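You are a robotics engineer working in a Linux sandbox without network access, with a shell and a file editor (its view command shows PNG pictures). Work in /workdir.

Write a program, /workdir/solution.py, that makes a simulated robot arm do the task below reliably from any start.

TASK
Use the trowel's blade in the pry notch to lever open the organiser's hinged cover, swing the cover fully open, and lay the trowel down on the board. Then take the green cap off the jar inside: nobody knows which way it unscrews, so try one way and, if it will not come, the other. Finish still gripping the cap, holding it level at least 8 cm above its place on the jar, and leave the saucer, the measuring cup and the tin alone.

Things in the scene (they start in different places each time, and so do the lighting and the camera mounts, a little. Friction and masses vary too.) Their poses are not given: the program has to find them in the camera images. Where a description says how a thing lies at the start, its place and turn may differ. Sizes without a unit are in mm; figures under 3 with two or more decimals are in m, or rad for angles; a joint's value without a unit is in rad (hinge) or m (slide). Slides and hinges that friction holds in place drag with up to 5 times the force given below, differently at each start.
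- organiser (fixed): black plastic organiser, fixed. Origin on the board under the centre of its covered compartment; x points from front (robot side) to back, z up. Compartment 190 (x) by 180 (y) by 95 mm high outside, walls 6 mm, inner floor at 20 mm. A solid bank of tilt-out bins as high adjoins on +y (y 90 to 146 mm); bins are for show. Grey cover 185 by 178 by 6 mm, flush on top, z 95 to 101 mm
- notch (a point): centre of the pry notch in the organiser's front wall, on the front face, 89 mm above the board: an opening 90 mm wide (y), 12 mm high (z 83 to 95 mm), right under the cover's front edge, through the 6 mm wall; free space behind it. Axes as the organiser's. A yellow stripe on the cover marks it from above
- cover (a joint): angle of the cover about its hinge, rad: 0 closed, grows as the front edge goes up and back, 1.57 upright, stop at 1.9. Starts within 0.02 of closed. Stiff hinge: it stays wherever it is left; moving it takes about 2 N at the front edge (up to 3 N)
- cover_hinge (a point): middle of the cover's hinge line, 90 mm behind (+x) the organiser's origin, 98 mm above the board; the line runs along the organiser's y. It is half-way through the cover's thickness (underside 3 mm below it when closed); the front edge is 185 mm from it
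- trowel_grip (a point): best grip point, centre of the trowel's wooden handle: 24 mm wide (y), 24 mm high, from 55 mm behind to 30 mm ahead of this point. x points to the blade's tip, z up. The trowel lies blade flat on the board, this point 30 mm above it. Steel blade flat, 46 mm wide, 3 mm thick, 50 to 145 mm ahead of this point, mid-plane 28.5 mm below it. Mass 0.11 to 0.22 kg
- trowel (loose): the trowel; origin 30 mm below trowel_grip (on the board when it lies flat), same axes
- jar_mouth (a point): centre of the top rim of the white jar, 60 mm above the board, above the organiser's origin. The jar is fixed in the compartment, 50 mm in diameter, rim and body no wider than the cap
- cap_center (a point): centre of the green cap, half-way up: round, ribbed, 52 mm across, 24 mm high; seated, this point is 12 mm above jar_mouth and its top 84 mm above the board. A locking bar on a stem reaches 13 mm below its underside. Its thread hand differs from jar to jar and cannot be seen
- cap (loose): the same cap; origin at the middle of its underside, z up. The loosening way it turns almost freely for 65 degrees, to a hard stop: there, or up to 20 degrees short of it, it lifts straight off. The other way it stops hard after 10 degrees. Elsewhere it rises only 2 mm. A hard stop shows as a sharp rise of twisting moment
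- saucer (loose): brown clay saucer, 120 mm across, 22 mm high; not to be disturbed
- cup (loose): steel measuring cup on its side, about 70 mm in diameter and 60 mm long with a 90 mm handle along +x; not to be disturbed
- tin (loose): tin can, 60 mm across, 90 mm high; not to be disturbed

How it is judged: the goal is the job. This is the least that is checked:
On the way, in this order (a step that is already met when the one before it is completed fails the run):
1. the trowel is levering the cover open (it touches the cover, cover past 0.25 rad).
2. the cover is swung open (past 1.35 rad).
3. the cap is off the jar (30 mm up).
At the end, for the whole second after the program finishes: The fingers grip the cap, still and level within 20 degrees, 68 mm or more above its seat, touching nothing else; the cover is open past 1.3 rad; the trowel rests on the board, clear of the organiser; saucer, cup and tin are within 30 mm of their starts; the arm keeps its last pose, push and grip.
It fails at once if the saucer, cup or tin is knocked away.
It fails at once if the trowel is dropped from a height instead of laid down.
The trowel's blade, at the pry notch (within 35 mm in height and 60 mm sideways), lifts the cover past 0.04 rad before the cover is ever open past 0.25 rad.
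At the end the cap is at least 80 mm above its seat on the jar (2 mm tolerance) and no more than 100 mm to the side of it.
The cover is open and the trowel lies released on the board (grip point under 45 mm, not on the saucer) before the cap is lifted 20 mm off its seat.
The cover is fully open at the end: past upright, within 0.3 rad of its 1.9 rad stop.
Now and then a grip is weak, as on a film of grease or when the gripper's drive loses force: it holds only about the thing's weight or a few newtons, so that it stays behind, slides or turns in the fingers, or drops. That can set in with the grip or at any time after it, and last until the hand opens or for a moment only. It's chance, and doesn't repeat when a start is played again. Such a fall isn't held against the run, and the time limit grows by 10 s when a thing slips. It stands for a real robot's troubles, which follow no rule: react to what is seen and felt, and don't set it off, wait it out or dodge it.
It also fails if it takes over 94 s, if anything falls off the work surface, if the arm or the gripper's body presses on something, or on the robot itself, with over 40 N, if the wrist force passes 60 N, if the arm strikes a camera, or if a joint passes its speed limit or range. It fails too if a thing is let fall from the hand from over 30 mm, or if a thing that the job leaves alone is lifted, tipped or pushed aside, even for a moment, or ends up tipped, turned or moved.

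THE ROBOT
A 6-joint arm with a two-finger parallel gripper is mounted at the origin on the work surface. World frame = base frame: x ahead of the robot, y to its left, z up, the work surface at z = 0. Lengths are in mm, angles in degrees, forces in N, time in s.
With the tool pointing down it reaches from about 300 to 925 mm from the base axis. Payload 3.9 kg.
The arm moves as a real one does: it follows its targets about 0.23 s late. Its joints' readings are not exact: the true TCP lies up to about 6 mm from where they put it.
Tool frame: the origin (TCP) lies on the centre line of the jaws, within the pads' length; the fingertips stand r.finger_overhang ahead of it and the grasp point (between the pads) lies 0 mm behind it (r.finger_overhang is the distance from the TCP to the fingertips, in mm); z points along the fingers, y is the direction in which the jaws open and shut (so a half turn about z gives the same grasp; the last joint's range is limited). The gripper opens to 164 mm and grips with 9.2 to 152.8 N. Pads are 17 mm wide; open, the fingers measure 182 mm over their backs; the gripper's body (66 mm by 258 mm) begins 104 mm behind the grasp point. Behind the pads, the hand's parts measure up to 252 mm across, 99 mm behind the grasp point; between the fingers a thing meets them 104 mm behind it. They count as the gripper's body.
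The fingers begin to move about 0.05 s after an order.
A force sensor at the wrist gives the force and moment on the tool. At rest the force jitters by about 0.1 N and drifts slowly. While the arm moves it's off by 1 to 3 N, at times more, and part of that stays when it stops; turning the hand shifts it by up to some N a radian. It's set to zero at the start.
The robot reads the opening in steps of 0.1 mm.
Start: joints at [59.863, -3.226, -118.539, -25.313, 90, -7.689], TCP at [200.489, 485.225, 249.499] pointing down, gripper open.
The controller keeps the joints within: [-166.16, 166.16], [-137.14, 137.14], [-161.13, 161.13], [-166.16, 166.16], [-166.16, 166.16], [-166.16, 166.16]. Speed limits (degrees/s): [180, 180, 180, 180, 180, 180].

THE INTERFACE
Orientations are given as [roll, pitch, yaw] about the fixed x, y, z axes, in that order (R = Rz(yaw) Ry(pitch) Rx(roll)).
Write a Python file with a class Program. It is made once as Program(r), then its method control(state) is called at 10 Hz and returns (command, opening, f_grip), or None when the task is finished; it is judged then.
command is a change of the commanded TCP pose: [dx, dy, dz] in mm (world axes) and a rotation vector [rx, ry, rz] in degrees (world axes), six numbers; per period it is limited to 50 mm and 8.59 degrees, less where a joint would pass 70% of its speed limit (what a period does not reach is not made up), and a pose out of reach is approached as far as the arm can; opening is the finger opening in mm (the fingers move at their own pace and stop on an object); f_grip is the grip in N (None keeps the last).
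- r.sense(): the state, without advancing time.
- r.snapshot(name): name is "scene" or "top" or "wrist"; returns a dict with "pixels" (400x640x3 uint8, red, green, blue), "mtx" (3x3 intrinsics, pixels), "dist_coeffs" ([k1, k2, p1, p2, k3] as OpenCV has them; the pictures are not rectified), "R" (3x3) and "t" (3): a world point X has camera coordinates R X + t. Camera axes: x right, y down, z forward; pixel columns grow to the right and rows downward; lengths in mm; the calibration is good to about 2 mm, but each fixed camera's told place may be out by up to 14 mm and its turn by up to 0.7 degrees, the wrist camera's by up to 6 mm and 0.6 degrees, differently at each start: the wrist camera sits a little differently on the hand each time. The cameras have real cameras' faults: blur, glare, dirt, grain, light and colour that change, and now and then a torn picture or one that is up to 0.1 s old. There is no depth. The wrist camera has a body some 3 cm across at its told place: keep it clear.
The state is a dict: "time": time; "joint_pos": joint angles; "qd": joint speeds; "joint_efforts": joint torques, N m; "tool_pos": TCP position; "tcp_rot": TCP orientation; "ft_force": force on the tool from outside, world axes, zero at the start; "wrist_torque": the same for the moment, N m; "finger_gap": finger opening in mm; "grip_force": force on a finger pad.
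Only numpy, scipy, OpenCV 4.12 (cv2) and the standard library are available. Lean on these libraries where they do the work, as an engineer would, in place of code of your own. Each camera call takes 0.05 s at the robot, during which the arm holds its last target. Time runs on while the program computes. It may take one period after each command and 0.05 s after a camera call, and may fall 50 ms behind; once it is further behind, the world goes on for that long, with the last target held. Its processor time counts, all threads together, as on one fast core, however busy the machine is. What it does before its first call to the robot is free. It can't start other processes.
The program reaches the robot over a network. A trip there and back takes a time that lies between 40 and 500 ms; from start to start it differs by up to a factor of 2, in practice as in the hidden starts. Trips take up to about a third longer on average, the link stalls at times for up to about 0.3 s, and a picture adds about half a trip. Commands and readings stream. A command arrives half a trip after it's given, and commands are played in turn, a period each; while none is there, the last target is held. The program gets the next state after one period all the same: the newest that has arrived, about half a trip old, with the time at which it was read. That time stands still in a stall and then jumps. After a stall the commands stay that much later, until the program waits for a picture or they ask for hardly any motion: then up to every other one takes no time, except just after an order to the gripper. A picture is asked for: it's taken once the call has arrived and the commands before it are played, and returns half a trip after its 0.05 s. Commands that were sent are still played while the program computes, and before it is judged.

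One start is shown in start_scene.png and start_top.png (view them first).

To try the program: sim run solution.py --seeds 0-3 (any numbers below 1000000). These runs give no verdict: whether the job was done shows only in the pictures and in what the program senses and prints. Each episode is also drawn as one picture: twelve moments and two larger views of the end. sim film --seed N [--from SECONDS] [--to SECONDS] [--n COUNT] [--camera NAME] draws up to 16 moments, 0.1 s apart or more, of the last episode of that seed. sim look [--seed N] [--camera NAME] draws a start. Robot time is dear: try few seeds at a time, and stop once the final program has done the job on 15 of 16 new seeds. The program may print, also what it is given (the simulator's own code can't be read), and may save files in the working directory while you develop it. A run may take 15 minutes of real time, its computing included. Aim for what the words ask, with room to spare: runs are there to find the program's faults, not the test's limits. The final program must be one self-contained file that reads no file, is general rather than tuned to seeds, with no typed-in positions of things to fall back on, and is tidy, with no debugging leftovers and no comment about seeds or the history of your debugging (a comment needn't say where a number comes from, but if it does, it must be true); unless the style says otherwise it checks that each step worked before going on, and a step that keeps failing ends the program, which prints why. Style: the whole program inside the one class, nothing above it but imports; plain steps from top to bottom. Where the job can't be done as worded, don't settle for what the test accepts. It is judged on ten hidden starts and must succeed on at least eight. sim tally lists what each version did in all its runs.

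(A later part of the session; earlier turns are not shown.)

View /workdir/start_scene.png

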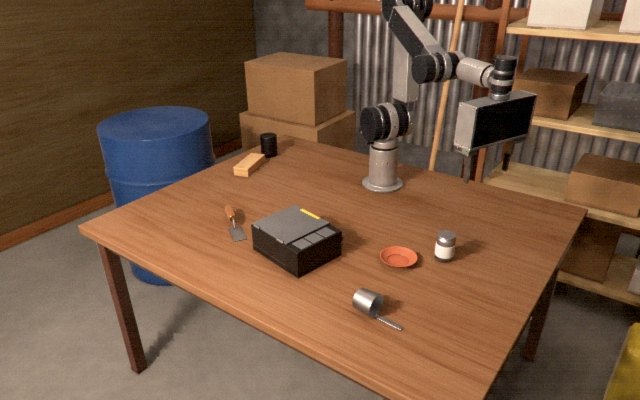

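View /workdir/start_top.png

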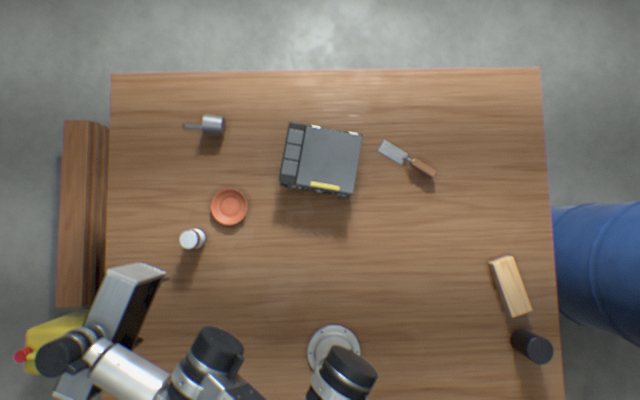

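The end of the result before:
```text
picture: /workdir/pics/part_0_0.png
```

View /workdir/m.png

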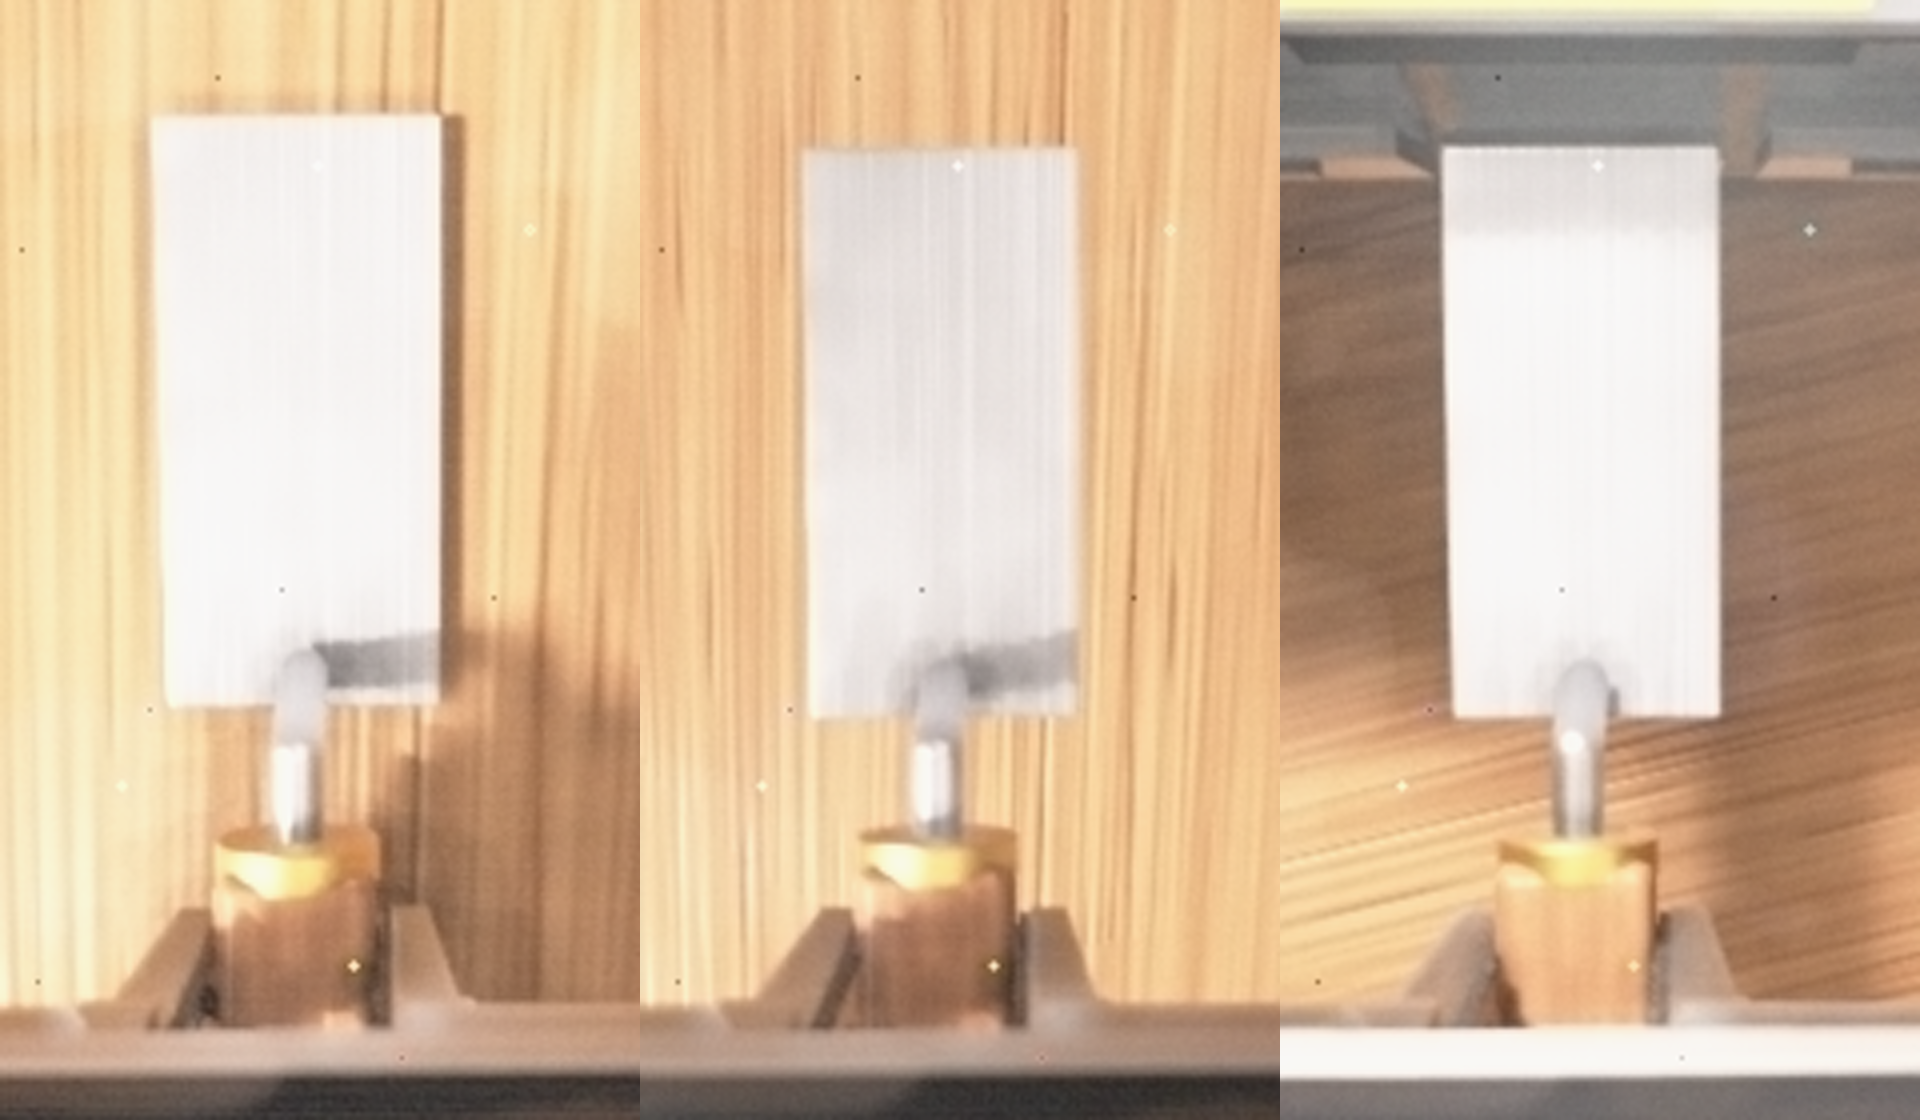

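```bash
cd /workdir; python3 - <<'E'
s=open('solution.py').read()
a=s.index("        edges = [(\"grey\", (55, -23, z)"); b=s.index("    def fit_cap")
s=s[:a]+'''        edges = [("grey", (55, -23, 0), (141, -23, 0)), ("grey", (145, -20, 0), (145, 20, 0)),
                 ("grey", (141, 23, 0), (55, 23, 0)), ("grey", (50, 21, 0), (50, 10, 0)), ("grey", (50, -10, 0), (50, -21, 0))]
        return self.fit_edges(shot, edges, lambda p, x: self.place(p, x + (0, 0, p[3])), (*guess[:3], z), (9, 4, 3))

'''+s[b:]
s=s.replace("p[2] - self.yaw, q,","p[2] - self.yaw, p[3]-self.pos[2], q,")
s=s.replace("""        yield from self.close(30)
        self.grip = 150
        yield from self.wait(3)
""","""        yield from self.close(150)
        yield from self.wait(5)
""")
s=s.replace("""        yield from self.move(at(-115, 115), box[2], 250, settle=False)
        yield from self.move(at(-105, 89), box[2], 100)
        inhand(); self.shot("scene")
""","""        yield from self.move(at(-125, 112), box[2], 250)
        inhand(); self.shot("scene")
        yield from self.move(at(-103, 89), box[2], 100)
        self.shot("wrist")
""")
open('solution.py','w').write(s)
E
cat solution.py tail.py > dev.py; sim run dev.py --seeds 0; python3 lg.py p; python3 lg.py s - 6.5 9;  python3 lg.py s - 13 34 | cut -c1-112
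```

View /workdir/m.png

```text
seed 0: ran (51.52 s, 0.18 s of it while the program computed)
  peaks (forces smoothed over 0.04 s; joint_speed as a share of its limit): {'wrist_N': 41.84, 'joint_speed': 0.41}
  printed:
    tag 13445460
    box [555.31766181  29.01831154 -13.25587958 106.7101243 ] 0.2643946409225464 1.0
    trowel [ 484.  -314.5  270. ] [ 486.59068757 -306.36108442  272.50683858   17.24393387] 0.5209836959838867 1.0
    inhand 7.9417 [-14.84886999  -1.11058475   0.        ] -0.23585542150645722 -15.180954875026433 0.8823529411764706 23.16
    inhand 9.45 [-13.79334286  -0.21128923   0.        ] -0.6018813718863214 -20.82042987074817 1.0 23.16
    inhand 12.125 [-12.93247724  -1.40210284   0.        ] -0.33910664307973803 -17.368486939900478 0.9411764705882353 23.16
    inhand 17.975 [-13.47020367  -1.91935581   0.        ] 0.4213869583463108 -17.74238522098102 0.5294117647058824 23.16
    inhand 28.725 [-13.20436342  -1.22462302   0.        ] -0.047972643619740296 -17.925508989645653 1.0 23.16
    cap [553.86099961  24.17479138] 0.8333333333333334
    cap [555.74899562  32.31887316] 0.75
    e [-7.88800036 -0.02806886] [561.32162525  26.73611967]
    turned False -21.356648530477685
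    turned True -36.0
seed 0 drawn, picture: /workdir/pics/film_3_0.png
1 run
 6.54  487.3 -321.0   31.6  -87.5|  -0.1   -0.4   -2.6|  -0.4   -2.2   -0.3| -0.10  -0.02  -0.01|60.0 0 ['move:158', 'wait:143']
 6.64  487.5 -321.0   30.4  -87.5|  -0.2   -0.3   -1.4|  -0.0   -1.9    0.0| -0.09  -0.02  -0.01|60.0 0 ['move:158', 'wait:143']
 6.74  487.5 -321.0   29.9  -87.5|  -0.3   -0.3   -0.9|  -0.1   -1.6   -0.0| -0.08  -0.02  -0.01|60.0 0 ['close:173', 'wait:143']
 6.84  487.5 -321.1   29.7  -87.5|  -0.2   -0.3   -0.7|  -0.1   -1.7   -0.1| -0.08  -0.02  -0.01|59.8 0 ['close:173', 'wait:143']
 6.94  487.5 -321.1   29.6  -87.5|  -0.2   -0.3   -0.6|  -0.2   -1.6   -0.1| -0.09  -0.01  -0.02|49.7 0 ['close:173', 'wait:143']
 7.04  487.5 -321.0   29.5  -87.5|  -0.2   -0.3   -0.5|  -0.2   -1.6   -0.0| -0.09  -0.02  -0.01|35.4 0 ['close:176', 'wait:143']
 7.14  487.5 -321.0   29.5  -87.5|  -0.2   -0.3   -0.5|  -0.2   -1.6    1.0| -0.09  -0.02  -0.03|23.3 150 ['close:176', 'wait:143']
 7.24  487.5 -321.0   29.5  -87.5|  -0.2   -0.3   -0.5|  -0.3   -1.4    0.3| -0.03  -0.00  -0.02|23.2 150 ['close:179', 'wait:143']
 7.34  487.5 -321.0   29.5  -87.5|  -0.2   -0.3   -0.5|  -0.3   -1.4    0.3| -0.05  -0.01  -0.01|23.2 150 ['close:179', 'wait:143']
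 7.44  487.5 -321.0   29.5  -87.5|  -0.3   -0.3   -0.5|  -0.5   -1.3    0.6| -0.03   0.01  -0.02|23.2 150 ['job:59', 'wait:143']
 7.54  487.5 -321.0   29.5  -87.5|  -0.3   -0.3   -0.5|  -0.3   -0.8    1.2|  0.04  -0.00  -0.02|23.2 150 ['job:59', 'wait:143']
 7.64  487.5 -321.0   29.5  -87.5|  -0.2   -0.3   -0.5|  -0.3   -0.9    1.4|  0.05  -0.00  -0.02|23.2 150 ['job:59', 'wait:143']
 7.74  487.5 -321.0   29.5  -87.5|  -0.2   -0.4   -0.5|  -0.4   -0.9    1.4|  0.07  -0.01  -0.02|23.2 150 ['job:59', 'wait:143']
 7.84  487.5 -321.0   29.5  -87.5|  -0.2   -0.3   -0.5|  -0.4   -0.8    1.5|  0.08   0.01  -0.01|23.2 150 ['job:59', 'wait:143']
 7.94  487.5 -321.0   29.5  -87.5|  -0.2   -0.3    4.1|  -0.3   -0.8    1.5|  0.05  -0.00  -0.01|23.2 150 ['job:67', 'move:152']
 8.16  487.5 -321.0   29.5  -87.5|  -0.2   -0.3   13.3|  -0.3   -0.8    1.6|  0.07  -0.00  -0.01|23.2 150 ['job:67', 'move:152']
 8.26  487.3 -320.8   29.6  -87.5|  -0.0   -0.5   26.9|   0.5   -1.9   -1.7| -0.08  -0.10  -0.01|23.2 150 ['job:67', 'move:152']
 8.35  486.3 -320.1   31.6  -87.5|   0.9   -1.3   38.6|  -0.9   -2.2   -2.4|  0.03   0.03  -0.02|23.2 150 ['job:67', 'move:152']
 8.45  486.3 -320.0   38.4  -87.5|   1.0   -1.3   45.6|  -0.9   -1.9   -2.6|  0.01  -0.00  -0.01|23.2 150 ['job:67', 'move:152']
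 8.55  486.9 -320.5   49.3  -87.5|   0.3   -0.8   48.5|   0.3   -2.2   -2.4| -0.02  -0.02   0.00|23.2 150 ['job:67', 'move:152']
 8.66  487.1 -320.8   62.7  -87.5|   0.1   -0.6   48.8|   0.0   -3.3   -2.7|  0.00  -0.03  -0.02|23.2 150 ['job:67', 'move:152']
 8.76  487.2 -320.8   75.9  -87.5|   0.0   -0.6   49.4|   1.4   -1.5   -1.9| -0.01  -0.03  -0.02|23.2 150 ['job:67', 'move:152']
 8.86  487.3 -320.8   89.4  -87.5|  -0.0   -0.5   45.0|  -0.6   -1.9   -2.8| -0.01  -0.02  -0.00|23.2 150 ['job:67', 'move:152']
 8.96  487.3 -320.9  103.0  -87.5|  -0.1   -0.5   36.0|  -0.6   -2.9   -1.9| -0.00  -0.01  -0.02|23.2 150 ['job:67', 'move:152']
13.06  326.7   83.6  118.9  -13.2|   1.7   -1.1   -2.4|   1.3   -0.9   -1.8| -0.03   0.01  -0.01|23.2 150 ['move
13.16  327.7   83.2  117.8  -13.2|   0.6   -0.7   -1.3|   1.1   -0.9   -1.6| -0.01   0.02  -0.00|23.2 150 ['move
13.26  328.2   83.0  117.3  -13.2|   1.1   -0.8   -0.8|   0.8   -0.9   -1.7| -0.02   0.04  -0.01|23.2 150 ['job:
13.47  328.5   82.9  117.0  -13.3|   1.7   -0.8   -0.5|   0.4   -1.0   -1.6| -0.03   0.05  -0.00|23.2 150 ['job:
13.57  328.6   82.8  116.9  -13.3|   2.5   -1.0   -0.4|   0.5   -1.0   -1.7| -0.01   0.06  -0.00|23.2 150 ['job:
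13.68  328.7   82.7  116.5  -13.3|   3.4   -1.0   -0.0|   0.6   -1.0   -1.6| -0.02   0.04  -0.02|23.2 150 ['job:
13.78  329.0   82.5  116.2  -13.3|   3.9   -1.0    0.3|   0.5   -1.1   -1.7| -0.02   0.06  -0.01|23.2 150 ['job:
13.88  330.2   82.3  116.4  -13.3|   3.6   -1.1    0.1|   0.4   -0.7   -1.6| -0.00   0.04  -0.01|23.2 150 ['job:
13.97  331.3   82.1  116.7  -13.3|   3.4   -1.1   -0.2|   0.0   -0.7   -1.0| -0.01   0.05  -0.02|23.2 150 ['job:
14.07  332.4   81.9  116.8  -13.3|   3.3   -1.1   -0.3|   0.6   -0.5   -1.4| -0.03   0.05  -0.01|23.2 150 ['job:
14.18  333.4   81.7  116.8  -13.3|   3.2   -1.1   -0.3|   0.5   -0.5   -1.6| -0.02   0.06   0.01|23.2 150 ['job:
14.27  334.3   81.5  116.9  -13.3|   3.2   -1.1   -0.4|   0.3   -1.0   -1.7| -0.03   0.06  -0.01|23.2 150 ['job:
14.38  335.3   81.2  116.9  -13.3|   3.2   -1.1   -0.4|   0.6   -1.0   -1.5| -0.02   0.05  -0.01|23.2 150 ['job:
14.47  336.2   81.0  116.9  -13.3|   3.1   -1.1   -0.4|   0.7   -1.0   -1.6| -0.03   0.05   0.01|23.2 150 ['job:
14.57  337.1   80.8  116.9  -13.3|   3.1   -1.1   -0.4|   0.5   -1.1   -1.6| -0.03   0.06  -0.00|23.2 150 ['job:
14.68  338.1   80.6  116.9  -13.3|   3.1   -1.1   -0.4|   0.7   -0.9   -2.0| -0.02   0.06  -0.01|23.2 150 ['job:
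14.78  339.0   80.4  116.9  -13.3|   3.1   -1.1   -0.4|   0.8   -0.9   -1.6| -0.02   0.04  -0.01|23.2 150 ['job:
14.88  339.9   80.1  117.0  -13.3|   3.1   -1.1   -0.5|   0.8   -1.2   -2.0| -0.02   0.04  -0.00|23.2 150 ['job:
14.97  340.8   79.9  116.9  -13.3|   5.3   -1.6   -0.4|   0.6   -0.8   -1.9| -0.03   0.05  -0.02|23.2 150 ['job:
15.07  341.7   79.7  117.0  -13.3|   7.5   -2.2   -0.5|   0.5   -0.9   -1.5| -0.01   0.07  -0.01|23.2 150 ['job:
15.17  342.8   79.4  116.9  -13.3|   9.5   -2.6   -0.4|  -0.1   -0.7   -1.7| -0.03   0.08   0.00|23.2 150 ['job:
15.28  345.2   78.9  117.0  -13.3|  10.3   -2.8   -0.5|   0.6   -1.0   -1.8| -0.03   0.07   0.00|23.2 150 ['job:
15.38  347.9   78.3  117.0  -13.3|  10.7   -2.9   -0.5|   0.8   -1.3   -1.7| -0.03   0.07   0.00|23.2 150 ['job:
15.47  350.8   77.6  117.0  -13.3|   7.7   -2.2   -0.5|   0.4   -1.0   -1.8| -0.03   0.06  -0.00|23.2 150 ['move
15.57  353.8   76.9  117.0  -13.3|   4.7   -1.5   -0.5|   0.7   -1.5   -1.6| -0.04   0.04  -0.01|23.2 150 ['move
15.68  356.4   76.3  117.0  -13.3|   2.2   -0.9   -0.5|   1.8   -0.9   -1.9| -0.03   0.00  -0.01|23.2 150 ['move
15.78  357.7   76.0  117.0  -13.3|   0.8   -0.6    4.0|   1.3   -0.6   -1.9| -0.02   0.01  -0.01|23.2 150 ['job:
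15.88  358.3   75.8  116.9  -13.3|   0.3   -0.4    7.3|   0.9   -0.7   -1.8| -0.02   0.04  -0.01|23.2 150 ['job:
15.97  358.8   75.8  117.7  -13.3|  -0.2   -0.4    9.8|   1.0   -0.4   -2.3| -0.00   0.01  -0.00|23.2 150 ['job:
16.07  358.7   75.7  119.8  -13.3|  -0.0   -0.4   11.0|   1.0   -0.8   -1.8| -0.02   0.04   0.00|23.2 150 ['job:
16.18  358.8   75.7  122.8  -13.3|   0.0   -0.4   11.1|   0.7   -0.9   -1.8| -0.02   0.04  -0.02|23.2 150 ['job:
16.27  358.4   75.7  125.6  -13.3|   0.7   -0.5   11.6|   1.8   -1.2   -7.0|  0.16   0.32   0.02|23.2 150 ['job:
16.38  358.1   75.7  128.5  -13.3|   1.2   -0.5   11.9|   0.8   -1.4   -7.2|  0.22   0.49   0.02|23.2 150 ['job:
16.40  358.2   75.7  129.3  -13.3|   1.5   -0.6   14.3|   0.5   -1.4   -7.2|  0.23   0.59   0.01|23.2 150 ['job:
16.57  358.5   75.7  135.0  -13.3|   1.6   -0.6   11.8|  -0.9   -0.5   -7.7|  0.33   1.23  -0.01|23.2 150 ['job:
16.68  358.9   75.6  138.4  -13.3|   1.6   -0.7   11.6|  -1.2   -0.1   -7.2|  0.27   1.28  -0.03|23.2 150 ['job:
16.77  359.5   75.5  141.9  -13.3|   1.6   -0.7   11.4|  -1.4   -0.4   -7.4|  0.27   1.32  -0.04|23.2 150 ['job:
16.88  359.9   75.4  145.2  -13.3|   2.1   -0.9   11.2|  -0.9   -0.7   -7.1|  0.28   1.34  -0.02|23.2 150 ['job:
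16.98  360.4   75.3  148.4  -13.3|   2.5   -1.0   11.0|  -1.6   -0.8   -7.4|  0.27   1.38  -0.04|23.2 150 ['job:
17.07  361.0   75.2  151.7  -13.3|   2.9   -1.1   10.8|  -1.1   -0.7   -6.7|  0.30   1.41  -0.05|23.2 150 ['job:
17.18  361.8   75.0  154.8  -13.3|   3.2   -1.2   10.7|  -1.7   -0.3   -7.0|  0.32   1.45  -0.04|23.2 150 ['job:
17.27  362.7   74.8  158.0  -13.3|   3.4   -1.2   10.6|  -1.5   -0.6   -7.2|  0.32   1.46  -0.03|23.2 150 ['job:
17.38  363.6   74.6  161.1  -13.3|   3.7   -1.3   10.5|  -1.8   -0.7   -7.6|  0.33   1.49  -0.03|23.2 150 ['job:
17.48  364.6   74.4  164.1  -13.3|   3.9   -1.3   10.4|  -1.7   -0.3   -7.7|  0.33   1.52  -0.02|23.2 150 ['job:
17.57  365.7   74.1  167.2  -13.3|   2.8   -1.1    7.3|  -2.4   -0.0   -7.9|  0.35   1.55  -0.01|23.2 150 ['job:
17.68  366.8   73.8  170.1  -13.3|   1.7   -0.8    4.4|  -2.8    0.1   -7.3|  0.35   1.59  -0.01|23.2 150 ['job:
17.77  367.9   73.6  172.7  -13.3|   0.6   -0.6    1.8|  -2.4    0.1   -6.8|  0.35   1.57  -0.01|23.2 150 ['job:
17.88  368.4   73.5  174.0  -13.3|   0.2   -0.5    0.5|  -2.4    0.3   -6.9|  0.39   1.62  -0.01|23.2 150 ['job:
17.98  368.5   73.4  174.5  -13.3|   1.3   -0.7    2.9|  -2.4    0.2   -6.7|  0.37   1.59  -0.01|23.2 150 ['job:
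18.30  368.7   73.4  174.9  -13.3|   4.6   -1.5    9.7|  -2.2    0.1   -6.8|  0.40   1.63  -0.02|23.2 150 ['job:
18.40  368.8   73.3  175.3  -13.3|   8.2   -2.3   16.2|  -2.4    0.1   -7.1|  0.41   1.65   0.01|23.2 150 ['job:
18.50  369.9   73.1  177.7  -13.3|  11.2   -3.0   20.5|  -2.9   -0.2   -7.5|  0.41   1.67  -0.02|23.2 150 ['job:
18.60  372.3   72.5  182.4  -13.3|  13.2   -3.5   22.2|  -3.4    0.4   -7.2|  0.36   1.69  -0.02|23.2 150 ['job:
18.70  375.7   71.8  188.5  -13.3|  14.6   -3.9   22.3|  -2.7   -0.3   -7.0|  0.38   1.75  -0.03|23.2 150 ['job:
18.80  379.4   70.9  194.8  -13.3|  15.8   -4.2   21.9|  -3.3    0.9   -6.1|  0.39   1.80  -0.01|23.2 150 ['job:
18.90  383.6   70.0  201.6  -13.3|  16.8   -4.5   20.8|  -3.0    0.1   -6.3|  0.38   1.84  -0.03|23.2 150 ['job:
18.99  387.8   69.0  207.4  -13.3|  18.1   -4.8   20.2|  -3.6   -0.4   -6.4|  0.41   1.88  -0.01|23.2 150 ['job:
19.10  392.9   67.8  213.9  -13.3|  18.7   -4.9   18.8|  -3.9    0.1   -5.6|  0.44   1.90  -0.00|23.2 150 ['job:
19.20  397.8   66.6  219.5  -13.3|  19.6   -5.1   17.8|  -4.7    0.3   -5.0|  0.45   1.94  -0.02|23.2 150 ['job:
19.30  403.1   65.3  224.9  -13.3|  20.4   -5.3   16.8|  -5.1    0.3   -5.4|  0.44   1.98  -0.01|23.2 150 ['job:
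19.40  408.7   64.0  230.1  -13.3|  21.1   -5.4   15.6|  -4.5   -0.1   -6.1|  0.42   1.99  -0.01|23.2 150 ['job:
19.50  414.4   62.7  235.0  -13.3|  21.7   -5.6   14.5|  -4.4    0.6   -4.8|  0.44   2.00  -0.01|23.2 150 ['job:
19.60  420.4   61.3  239.6  -13.3|  21.9   -5.6   13.8|  -4.2    0.9   -5.0|  0.44   2.01  -0.02|23.2 150 ['job:
19.69  426.0   60.0  243.5  -13.3|  22.7   -5.8   13.5|  -5.0    0.1   -4.6|  0.42   2.01  -0.02|23.2 150 ['job:
19.80  432.8   58.4  247.9  -13.3|  22.5   -5.8   12.4|  -5.4    0.6   -4.1|  0.41   2.00  -0.01|23.2 150 ['job:
19.90  439.1   56.9  251.9  -13.3|  22.9   -5.9   11.4|  -6.0   -0.1   -3.4|  0.37   1.99  -0.03|23.2 150 ['job:
20.00  445.5   55.4  255.7  -13.3|  23.3   -6.0   10.2|  -4.9    0.3   -3.5|  0.32   1.98  -0.06|23.2 150 ['job:
20.10  452.0   53.9  259.2  -13.3|  23.8   -6.1    9.0|  -4.7   -0.7   -3.5|  0.27   1.95  -0.07|23.2 150 ['job:
20.20  458.6   52.3  262.4  -13.3|  24.2   -6.2    7.7|  -5.2   -0.5   -3.0|  0.22   1.96  -0.07|23.2 150 ['job:
20.30  465.3   50.7  265.2  -13.3|  24.6   -6.2    6.4|  -4.9   -0.0   -3.2|  0.17   1.93  -0.11|23.2 150 ['job:
20.40  472.2   49.0  267.6  -13.3|  25.0   -6.3    5.1|  -4.9   -0.4   -3.0|  0.14   1.93  -0.12|23.2 150 ['job:
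20.50  479.2   47.4  269.7  -13.3|  25.2   -6.4    3.8|  -5.3   -0.9   -3.7|  0.09   1.93  -0.12|23.2 150 ['job:
20.59  485.7   45.8  271.4  -13.3|  26.1   -6.5    2.6|  -4.3   -0.6   -3.9|  0.07   1.94  -0.14|23.2 150 ['job:
20.70  493.4   44.0  272.9  -13.3|  25.6   -6.4    1.1|  -4.4   -0.3   -4.1|  0.18   1.90  -0.07|23.2 150 ['job:
20.80  500.7   42.3  273.9  -13.3|  25.7   -6.5   -0.2|  -5.2   -0.5   -2.9|  0.21   1.88  -0.04|23.2 150 ['job:
20.90  507.7   40.6  274.4  -13.3|  25.9   -6.5   -1.4|  -5.1   -0.3   -3.4|  0.18   1.84  -0.04|23.2 150 ['job:
21.00  514.9   38.9  274.6  -13.3|  25.9   -6.5   -2.8|  -5.5   -0.3   -2.3|  0.24   1.82  -0.01|23.2 150 ['job:
21.10  522.2   37.2  274.6  -13.3|  25.8   -6.4   -4.1|  -4.3    0.1   -2.2|  0.28   1.81  -0.00|23.2 150 ['job:
21.19  528.9   35.6  274.3  -13.3|  19.1   -4.9   -3.8|  -4.6    0.2   -1.5|  0.32   1.76  -0.01|23.2 150 ['job:
21.30  536.8   33.8  273.4  -13.3|  11.2   -3.1   -3.0|  -5.1    1.2   -2.2|  0.32   1.71   0.01|23.2 150 ['job:
21.40  542.8   32.4  272.5  -13.3|   5.2   -1.6   -2.0|  -3.8    0.8   -1.8|  0.32   1.54   0.00|23.2 150 ['job:
21.50  545.9   31.6  271.8  -13.3|   2.1   -0.9   -1.3|  -4.3    0.6   -2.1|  0.34   1.55   0.00|23.2 150 ['job:
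21.60  547.3   31.3  271.5  -13.3|   1.6   -0.8   -1.3|  -4.2    0.5   -1.8|  0.31   1.57  -0.01|23.2 150 ['job:
21.93  548.3   31.1  271.4  -13.3|   1.5   -0.8   -1.5|  -4.5    0.6   -1.6|  0.33   1.59   0.01|23.2 150 ['job:
22.02  548.5   31.1  271.3  -13.3|   2.2   -1.0   -1.8|  -4.7    0.6   -1.6|  0.32   1.60  -0.02|23.2 150 ['job:
22.12  549.1   30.9  271.2  -13.3|   2.7   -1.0   -1.9|  -4.6    0.3   -1.5|  0.30   1.60  -0.01|23.2 150 ['job:
22.23  549.8   30.7  270.9  -13.3|   2.8   -1.1   -2.0|  -4.6    0.4   -1.6|  0.29   1.59  -0.03|23.2 150 ['job:
22.32  550.7   30.5  270.7  -13.3|   2.9   -1.1   -2.0|  -4.5    0.6   -1.5|  0.28   1.57  -0.02|23.2 150 ['job:
22.43  551.6   30.3  270.4  -13.3|   2.9   -1.1   -2.0|  -4.5    0.6   -1.3|  0.30   1.57  -0.02|23.2 150 ['job:
22.52  552.5   30.1  270.1  -13.3|   2.9   -1.1   -2.0|  -4.5    0.5   -1.3|  0.26   1.55  -0.02|23.2 150 ['job:
22.62  553.4   29.9  269.8  -13.3|   2.9   -1.1   -2.0|  -4.8    0.0   -1.3|  0.26   1.55  -0.03|23.2 150 ['job:
22.72  554.3   29.7  269.6  -13.3|   3.0   -1.1   -2.1|  -4.5    0.1   -1.3|  0.25   1.56  -0.02|23.2 150 ['job:
22.82  555.3   29.4  269.3  -13.3|   2.9   -1.1   -2.1|  -4.4    0.7   -1.4|  0.26   1.55  -0.02|23.2 150 ['job:
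22.93  556.2   29.2  268.9  -13.3|   2.9   -1.1   -2.0|  -4.7    0.5   -0.9|  0.25   1.55  -0.03|23.2 150 ['job:
23.02  557.2   29.0  268.6  -13.3|   2.9   -1.1   -2.0|  -4.9    0.1   -1.1|  0.26   1.55  -0.03|23.2 150 ['job:
23.12  558.1   28.8  268.4  -13.3|   2.9   -1.1   -2.0|  -4.8    0.0   -0.7|  0.24   1.56  -0.03|23.2 150 ['job:
23.23  558.5   28.7  267.7  -13.3|   3.4   -1.3   -1.7| -17.6    2.9    3.2|  0.85   4.65  -0.09|23.2 150 ['job:
23.32  558.7   28.8  266.8  -13.3|   0.0    0.0    0.0| -28.0    4.6    7.3|  1.25   7.24  -0.19|23.2 150 ['move
23.43  558.8   28.9  266.0  -13.3|  -0.1   -0.1    0.8| -38.0    6.2   11.4|  1.57   9.63  -0.29|23.2 150 ['halt
23.52  558.8   28.9  265.7  -13.3|  -0.1   -0.1    1.1| -39.4    6.5   12.6|  1.61   9.92  -0.33|23.2 150 ['halt
23.62  558.8   28.9  266.2  -13.3|  -0.1   -0.1    0.7| -33.2    5.0    9.1|  1.34   8.51  -0.28|23.2 150 ['halt
23.73  558.8   28.9  266.8  -13.3|  -0.1   -0.1    0.0| -27.4    3.5    7.0|  1.04   7.09  -0.26|23.2 150 ['halt
23.81  558.7   28.9  267.0  -13.3|  -5.8    1.2   -0.1| -24.3    3.0    5.8|  0.88   6.37  -0.24|23.2 150 ['job:
23.93  558.7   28.9  267.1  -13.3| -17.2    3.8   -0.3| -22.6    2.5    5.1|  0.80   5.95  -0.23|23.2 150 ['job:
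24.02  558.5   28.9  267.5  -13.3| -34.1    7.8   -0.6| -11.0    1.0    1.0|  0.36   3.06  -0.14|23.2 150 ['job:
24.06  558.3   28.8  267.9  -13.3| -51.1   11.9   -1.0|  -2.1   -0.5   -2.2|  0.08   0.92  -0.05|23.2 150 ['job:
24.06  558.3   28.8  267.9  -13.3| -68.3   15.8   -1.0|  -2.1   -0.5   -2.2|  0.08   0.92  -0.05|23.2 150 ['job:
24.32  537.9   33.6  268.4  -13.3| -65.1   15.0   -1.5|  -0.8   -0.8   -1.1|  0.02   0.22  -0.01|23.2 150 ['job:
24.43  529.9   35.7  268.1  -13.3| -74.2   16.9   -1.3|   1.5   -1.4   -1.0| -0.04  -0.04  -0.01|23.2 150 ['job:
24.52  520.7   37.9  267.8  -13.3| -76.5   17.4   -1.0|   1.5   -2.0   -1.0| -0.04  -0.07  -0.01|23.2 150 ['job:
24.62  507.5   41.0  267.8  -13.3| -69.0   15.5   -1.0|   1.7   -0.8   -1.2| -0.04  -0.02  -0.01|23.2 150 ['job:
24.73  492.2   44.6  268.0  -13.3| -53.7   11.9   -1.1|  -0.5   -0.8   -1.5| -0.02   0.02  -0.01|23.2 150 ['move
24.82  475.9   48.4  268.1  -13.3| -37.4    8.1   -1.3|   0.2   -0.6   -3.0| -0.01   0.08  -0.02|23.2 150 ['move
24.93  461.2   51.8  268.1  -13.2| -22.7    4.7   -1.3|  -0.3   -0.3   -2.0|  0.01   0.16  -0.02|23.2 150 ['move
25.02  450.1   54.4  268.0  -13.2| -11.6    2.2   -1.2|  -0.2   -0.9   -2.3|  0.02   0.22  -0.01|23.2 150 ['move
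25.12  444.2   55.7  267.8  -13.2|  -5.7    0.8   -1.0|  -0.1   -0.7   -2.1|  0.01   0.14   0.00|23.2 150 ['move
25.23  441.0   56.3  267.5  -13.3|  -2.4    0.2   -0.7|   0.7   -1.1   -1.8| -0.00   0.10  -0.01|23.2 150 ['move
25.32  439.8   56.6  267.4  -13.3|  -1.2   -0.1   -0.6|   0.5   -0.9   -1.7| -0.00   0.06  -0.01|23.2 150 ['move
25.42  439.2   56.7  267.3  -13.3|  -2.7   -7.2   -2.7|   0.9   -0.6   -1.7| -0.01   0.06  -0.02|23.2 150 ['job:
25.93  438.7   56.8  267.3  -13.3|  -6.2  -21.5   -7.1|   0.9   -0.9   -1.4| -0.01   0.04  -0.01|23.2 150 ['job:
26.02  438.2   56.2  266.9  -13.3| -11.7  -42.0  -13.4|   0.9   -0.0   -0.8|  0.10   0.00  -0.01|23.2 150 ['job:
26.12  436.7   51.5  265.2  -13.2| -16.3  -58.5  -18.5|   1.6   -0.2   -1.1|  0.13   0.01  -0.01|23.2 150 ['job:
26.22  434.1   40.9  262.1  -13.2| -19.7  -69.1  -22.0|   0.7    0.9   -2.0|  0.13  -0.02   0.01|23.2 150 ['job:
26.32  429.5   23.4  256.6  -13.2| -21.0  -72.8  -23.2|   0.9   -0.4   -1.5|  0.08   0.02  -0.00|23.2 150 ['job:
26.42  424.7    6.0  251.1  -13.2| -22.3  -76.6  -24.4|   1.6   -1.5   -1.4|  0.01   0.02   0.00|23.2 150 ['job:
26.52  418.7  -15.9  244.2  -13.2| -22.3  -75.8  -24.2|   1.0    0.4   -2.5| -0.01   0.02  -0.01|23.2 150 ['job:
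26.62  412.9  -36.7  237.6  -13.2| -22.5  -76.2  -24.3|  -0.4    0.1   -1.4| -0.02   0.04  -0.01|23.2 150 ['job:
26.72  407.5  -56.0  231.6  -13.3| -23.1  -78.1  -24.9|   0.1   -1.1   -1.7| -0.02   0.03  -0.01|23.2 150 ['job:
26.82  401.6  -77.1  225.3  -13.3| -21.2  -71.2  -23.0|  -1.0   -1.1   -1.6| -0.03   0.03  -0.01|23.2 150 ['job:
26.92  395.7  -98.2  218.8  -13.3| -17.3  -57.1  -18.8|   0.7    0.0   -2.2| -0.02   0.05  -0.00|23.2 150 ['job:
26.92  395.7  -98.2  218.8  -13.3| -17.3  -57.1  -25.3|   0.7    0.0   -2.2| -0.02   0.05  -0.00|23.2 150 ['job:
26.92  395.7  -98.2  218.8  -13.3| -17.3  -57.1  -38.2|   0.7    0.0   -2.2| -0.02   0.05  -0.00|23.2 150 ['job:
27.23  382.4 -142.0  204.7  -13.3|  -4.0  -13.3  -43.5|   0.5   -1.3   -1.9| -0.09   0.07  -0.02|23.2 150 ['job:
27.32  381.0 -146.9  203.3  -13.3|  -2.6   -8.4  -61.4|   1.1   -0.3   -1.9| -0.03   0.06  -0.01|23.2 150 ['job:
27.43  379.9 -151.0  200.7  -13.2|  -1.6   -4.3  -78.2|   0.5   -1.2   -0.7| -0.08   0.06  -0.03|23.2 150 ['job:
27.52  379.4 -153.4  194.7  -13.3|  -1.1   -1.9  -91.6|   1.1   -0.7   -0.2| -0.05   0.05   0.00|23.2 150 ['job:
27.62  379.4 -154.6  183.9  -13.2|  -1.1   -0.7 -100.2|   0.4   -1.0    0.1| -0.05   0.05   0.00|23.2 150 ['job:
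27.73  379.6 -155.1  168.5  -13.2|  -1.2   -0.2 -104.2|   0.1   -0.7   -1.5| -0.04   0.05  -0.01|23.2 150 ['job:
27.82  379.7 -155.5  152.3  -13.2|  -1.4    0.1 -100.9|   1.2   -0.4   -1.2| -0.02   0.04  -0.01|23.2 150 ['job:
27.93  379.9 -155.6  132.0  -13.2|  -1.5    0.3  -87.0|   1.0   -1.8   -2.0| -0.04   0.06  -0.02|23.2 150 ['job:
28.02  380.0 -155.7  112.8  -13.2|  -1.7    0.4  -67.8|   1.6   -0.4   -1.0| -0.04   0.03  -0.01|23.2 150 ['move
28.12  380.1 -155.8   93.5  -13.2|  -1.7    0.5  -48.5|   0.9   -0.0   -1.3| -0.04   0.03   0.00|23.2 150 ['move
28.23  379.8 -155.7   75.5  -13.2|  -1.5    0.4  -30.5|   0.2   -0.5   -2.4| -0.04   0.03  -0.02|23.2 150 ['move
28.32  379.3 -155.4   61.3  -13.2|  -0.9    0.1  -16.3|   0.6   -0.4   -2.5| -0.02   0.04  -0.01|23.2 150 ['move
28.42  378.8 -155.1   53.0  -13.2|  -0.5   -0.2   -8.0|  -0.0   -0.9   -2.3| -0.02   0.04  -0.00|23.2 150 ['move
28.42  378.8 -155.1   53.0  -13.2|  -0.5   -0.2   -8.0|  -0.0   -0.9   -2.3| -0.02   0.04  -0.00|23.2 150 ['move
28.42  378.8 -155.1   53.0  -13.2|  -0.5   -0.2   -8.0|  -0.0   -0.9   -2.3| -0.02   0.04  -0.00|23.2 150 ['move
28.73  378.7 -155.0   46.1  -13.2|  -0.3   -0.3   -2.5|   1.0   -0.6   -1.7| -0.02   0.02  -0.02|23.2 150 ['job:
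29.07  378.6 -155.0   45.5  -13.2|  -0.2   -0.4   -3.4|   1.0   -0.7   -1.7| -0.02   0.03  -0.02|23.2 150 ['job:
29.18  378.6 -155.0   45.3  -13.3|  -0.2   -0.3   -4.6|   1.0   -0.9   -1.5| -0.03   0.04  -0.02|23.2 150 ['job:
29.27  378.6 -155.0   44.5  -13.3|  -0.2   -0.3   -5.3|   1.0   -0.9   -1.6| -0.01   0.04  -0.02|23.2 150 ['job:
29.38  378.5 -155.0   43.2  -13.3|  -0.2   -0.3   -5.4|   0.6   -0.9   -1.5| -0.02   0.03  -0.01|23.2 150 ['job:
29.48  378.5 -155.0   41.9  -13.3|  -0.2   -0.3   -5.5|   1.0   -0.7   -1.9| -0.03   0.03  -0.01|23.2 150 ['job:
29.57  378.5 -154.9   40.5  -13.3|  -0.2   -0.4   -5.5|   0.4   -0.7   -1.8| -0.02   0.06  -0.01|23.2 150 ['job:
29.68  378.5 -155.0   39.1  -13.3|  -0.2   -0.3   -5.6|   0.7   -0.8   -2.0| -0.03   0.04  -0.00|23.2 150 ['job:
29.77  378.5 -155.0   37.6  -13.3|  -0.2   -0.4   -5.6|   0.6   -0.3   -1.6| -0.03   0.04  -0.02|23.2 150 ['job:
29.88  378.5 -155.0   36.2  -13.3|  -0.2   -0.3   -5.6|   0.8   -0.4   -1.9| -0.02   0.05   0.00|23.2 150 ['job:
29.98  378.5 -155.0   34.8  -13.3|  -0.2   -0.3   -5.6|   0.9   -0.3   -1.8| -0.03   0.04  -0.01|23.2 150 ['job:
30.07  378.5 -155.0   33.3  -13.3|  -0.2   -0.3   -5.6|   1.0   -1.0   -1.5| -0.02   0.02  -0.00|23.2 150 ['job:
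30.15  378.5 -155.0   32.3  -13.3|  -0.2   -0.3   -6.0|   0.6   -0.8   -1.3| -0.03   0.03   0.01|23.2 150 ['job:
30.15  378.5 -155.0   32.3  -13.3|  -0.2   -0.3   -7.4|   0.6   -0.8   -1.3| -0.03   0.03   0.01|23.2 150 ['job:
30.38  378.6 -155.0   29.4  -13.3|  -0.3   -0.3   -6.0|   0.8   -0.5   -0.3| -0.07  -0.09  -0.00|23.2 150 ['job:
30.48  378.8 -155.1   28.8  -13.3|   0.0    0.0    0.0|  -0.2   -0.1    3.1| -0.02   0.00  -0.00|23.2 150 ['move
30.57  379.4 -155.5   28.5  -13.3|  -0.6    0.4    0.3|  -1.6   -0.1   11.8|  0.09   0.25   0.01|23.2 150 ['halt
30.68  380.1 -156.0   28.0  -13.3|  -1.4    0.8    0.8|  -3.8    1.1   20.7|  0.26   0.44   0.03|23.2 150 ['halt
30.77  380.7 -156.3   27.6  -13.3|  -2.0    1.2    1.2|  -4.0    1.6   24.8|  0.33   0.37   0.03|23.2 150 ['halt
30.88  380.3 -156.0   28.1  -13.3|  -1.6    0.9    0.7|   3.2   -2.0   11.5| -0.55  -1.23  -0.02|23.2 150 ['halt
30.98  379.4 -155.5   28.5  -13.3|  -0.6    0.4    0.3|   2.0   -1.6    7.1| -0.40  -0.71  -0.01|23.2 150 ['job:
31.07  378.9 -155.1   28.8  -13.2|  -0.2    0.0    0.0|   0.0   -2.6    6.8|  0.16  -0.43   0.18|23.5 30 ['job:1
31.18  378.1 -154.6   28.4  -13.3|   0.6   -0.5    0.4|   0.6   -0.4   -0.3| -0.01  -0.03  -0.02|28.9 0 ['job:10
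31.27  378.1 -154.6   28.5  -13.3|   0.7   -0.5    0.3|   1.0   -0.8   -0.2| -0.07  -0.04  -0.02|42.4 0 ['job:10
31.38  378.4 -154.7   28.8  -13.3|   0.4   -0.5    0.0|   1.0   -1.0   -0.1| -0.05  -0.07  -0.02|56.2 0 ['job:10
31.48  378.7 -154.7   29.0  -13.3|   0.1   -0.4   -0.2|   1.0   -0.8    0.1| -0.05  -0.06  -0.01|59.5 0 ['job:10
31.57  378.8 -154.7   29.1  -13.3|  -0.0   -0.4    8.0|   0.8   -0.9    0.1| -0.05  -0.05  -0.02|60.0 0 ['job:10
31.68  378.9 -154.7   29.2  -13.3|  -0.1   -0.4   24.6|   0.9   -0.8    0.1| -0.06  -0.05  -0.01|60.0 0 ['job:10
31.77  378.9 -154.7   29.6  -13.3|  -0.1   -0.4   49.2|   1.0   -0.7   -0.7| -0.05  -0.06  -0.02|60.0 0 ['job:10
31.88  378.7 -154.6   33.2  -13.3|   0.0   -0.5   70.6|   0.5   -0.4   -1.4| -0.04  -0.05  -0.02|60.0 0 ['job:10
31.97  378.9 -154.8   41.8  -13.3|  -0.1   -0.3   87.0|   0.1   -0.5   -1.8| -0.05  -0.05  -0.01|60.0 0 ['job:10
32.08  379.5 -155.2   59.2  -13.3|  -0.8    0.0   94.6|   1.0   -0.3   -0.9| -0.06  -0.05  -0.01|60.0 0 ['job:10
32.17  380.3 -155.7   80.3  -13.3|  -1.6    0.6   90.2|   0.5   -0.5    0.8| -0.05  -0.07  -0.01|60.0 0 ['job:10
32.27  380.8 -156.0  103.5  -13.3|  -2.1    0.8   75.2|   0.7   -1.3   -1.5| -0.06  -0.06  -0.01|60.0 0 ['job:10
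32.38  381.2 -156.1  127.6  -13.2|   2.6    6.6   51.2|   1.2   -1.3    0.8| -0.06  -0.07  -0.00|60.0 0 ['job:10
32.48  381.0 -156.0  148.9  -13.2|  12.9   17.8   30.0|   1.0   -0.2    2.8| -0.05  -0.06  -0.02|60.0 0 ['job:10
32.58  380.7 -155.3  164.4  -13.2|  28.4   34.1   14.6|   0.2   -1.4    2.3| -0.12  -0.02  -0.01|65.0 0 ['job:10
32.67  382.3 -152.4  172.9  -12.7|  41.9   48.1    6.2|  -0.4   -1.9    1.4| -0.14   0.06  -0.02|78.6 0 ['job:10
32.77  387.9 -145.5  176.8  -11.6|  51.5   58.2    2.4|  -0.2   -1.9    1.5| -0.16   0.08  -0.02|93.2 0 ['job:10
32.88  398.1 -134.3  178.7   -9.6|  56.5   63.9    0.6|   0.8   -2.6   -0.4| -0.13   0.02  -0.02|108.1 0 ['job:1
32.98  410.5 -119.9  179.1   -7.2|  59.3   66.5    0.3|   0.7   -1.1    0.2| -0.08  -0.01  -0.01|118.3 0 ['job:1
33.08  424.7 -104.3  179.6   -4.5|  60.2   67.8   -0.1|   1.2   -0.5    0.2| -0.05  -0.05  -0.01|119.8 0 ['job:1
33.17  439.5  -87.8  179.9   -1.7|  60.6   68.3   -0.2|   2.3   -0.6    1.2| -0.06  -0.05  -0.01|120.0 0 ['job:1
33.27  453.2  -72.5  180.1    0.9|  62.0   70.0   -0.3|   2.8    0.3    0.8| -0.04  -0.04  -0.01|120.0 0 ['job:1
33.38  469.6  -54.3  180.2    4.1|  60.9   68.7   -0.4|  -0.2   -1.0    0.9| -0.03  -0.05  -0.00|120.0 0 ['job:1
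33.48  484.7  -37.4  180.4    7.0|  55.9   63.1   -0.4|   0.5    0.5    0.5| -0.02  -0.03   0.00|120.0 0 ['job:1
33.58  499.8  -20.5  180.5    9.9|  45.8   51.8   -0.5|   1.2   -0.4    0.0| -0.03  -0.05  -0.01|120.0 0 ['job:1
33.67  514.9   -3.8  180.8   12.7|  30.7   35.1   -0.8|   1.7    0.0    1.1|  0.03  -0.11   0.00|120.0 0 ['move:
33.77  527.9   10.7  181.0   15.2|  17.7   20.6   -1.0|   2.6   -0.1    0.3|  0.07  -0.15   0.01|120.0 0 ['move:
33.88  537.0   21.2  180.9   17.0|   8.6   10.1   -0.9|   2.4    0.0    0.8|  0.11  -0.16   0.00|120.0 0 ['move:
33.98  541.8   27.1  180.6   18.0|   3.8    4.3   -0.6|   1.0    0.0    0.1|  0.05  -0.09   0.01|120.0 0 ['move:
```

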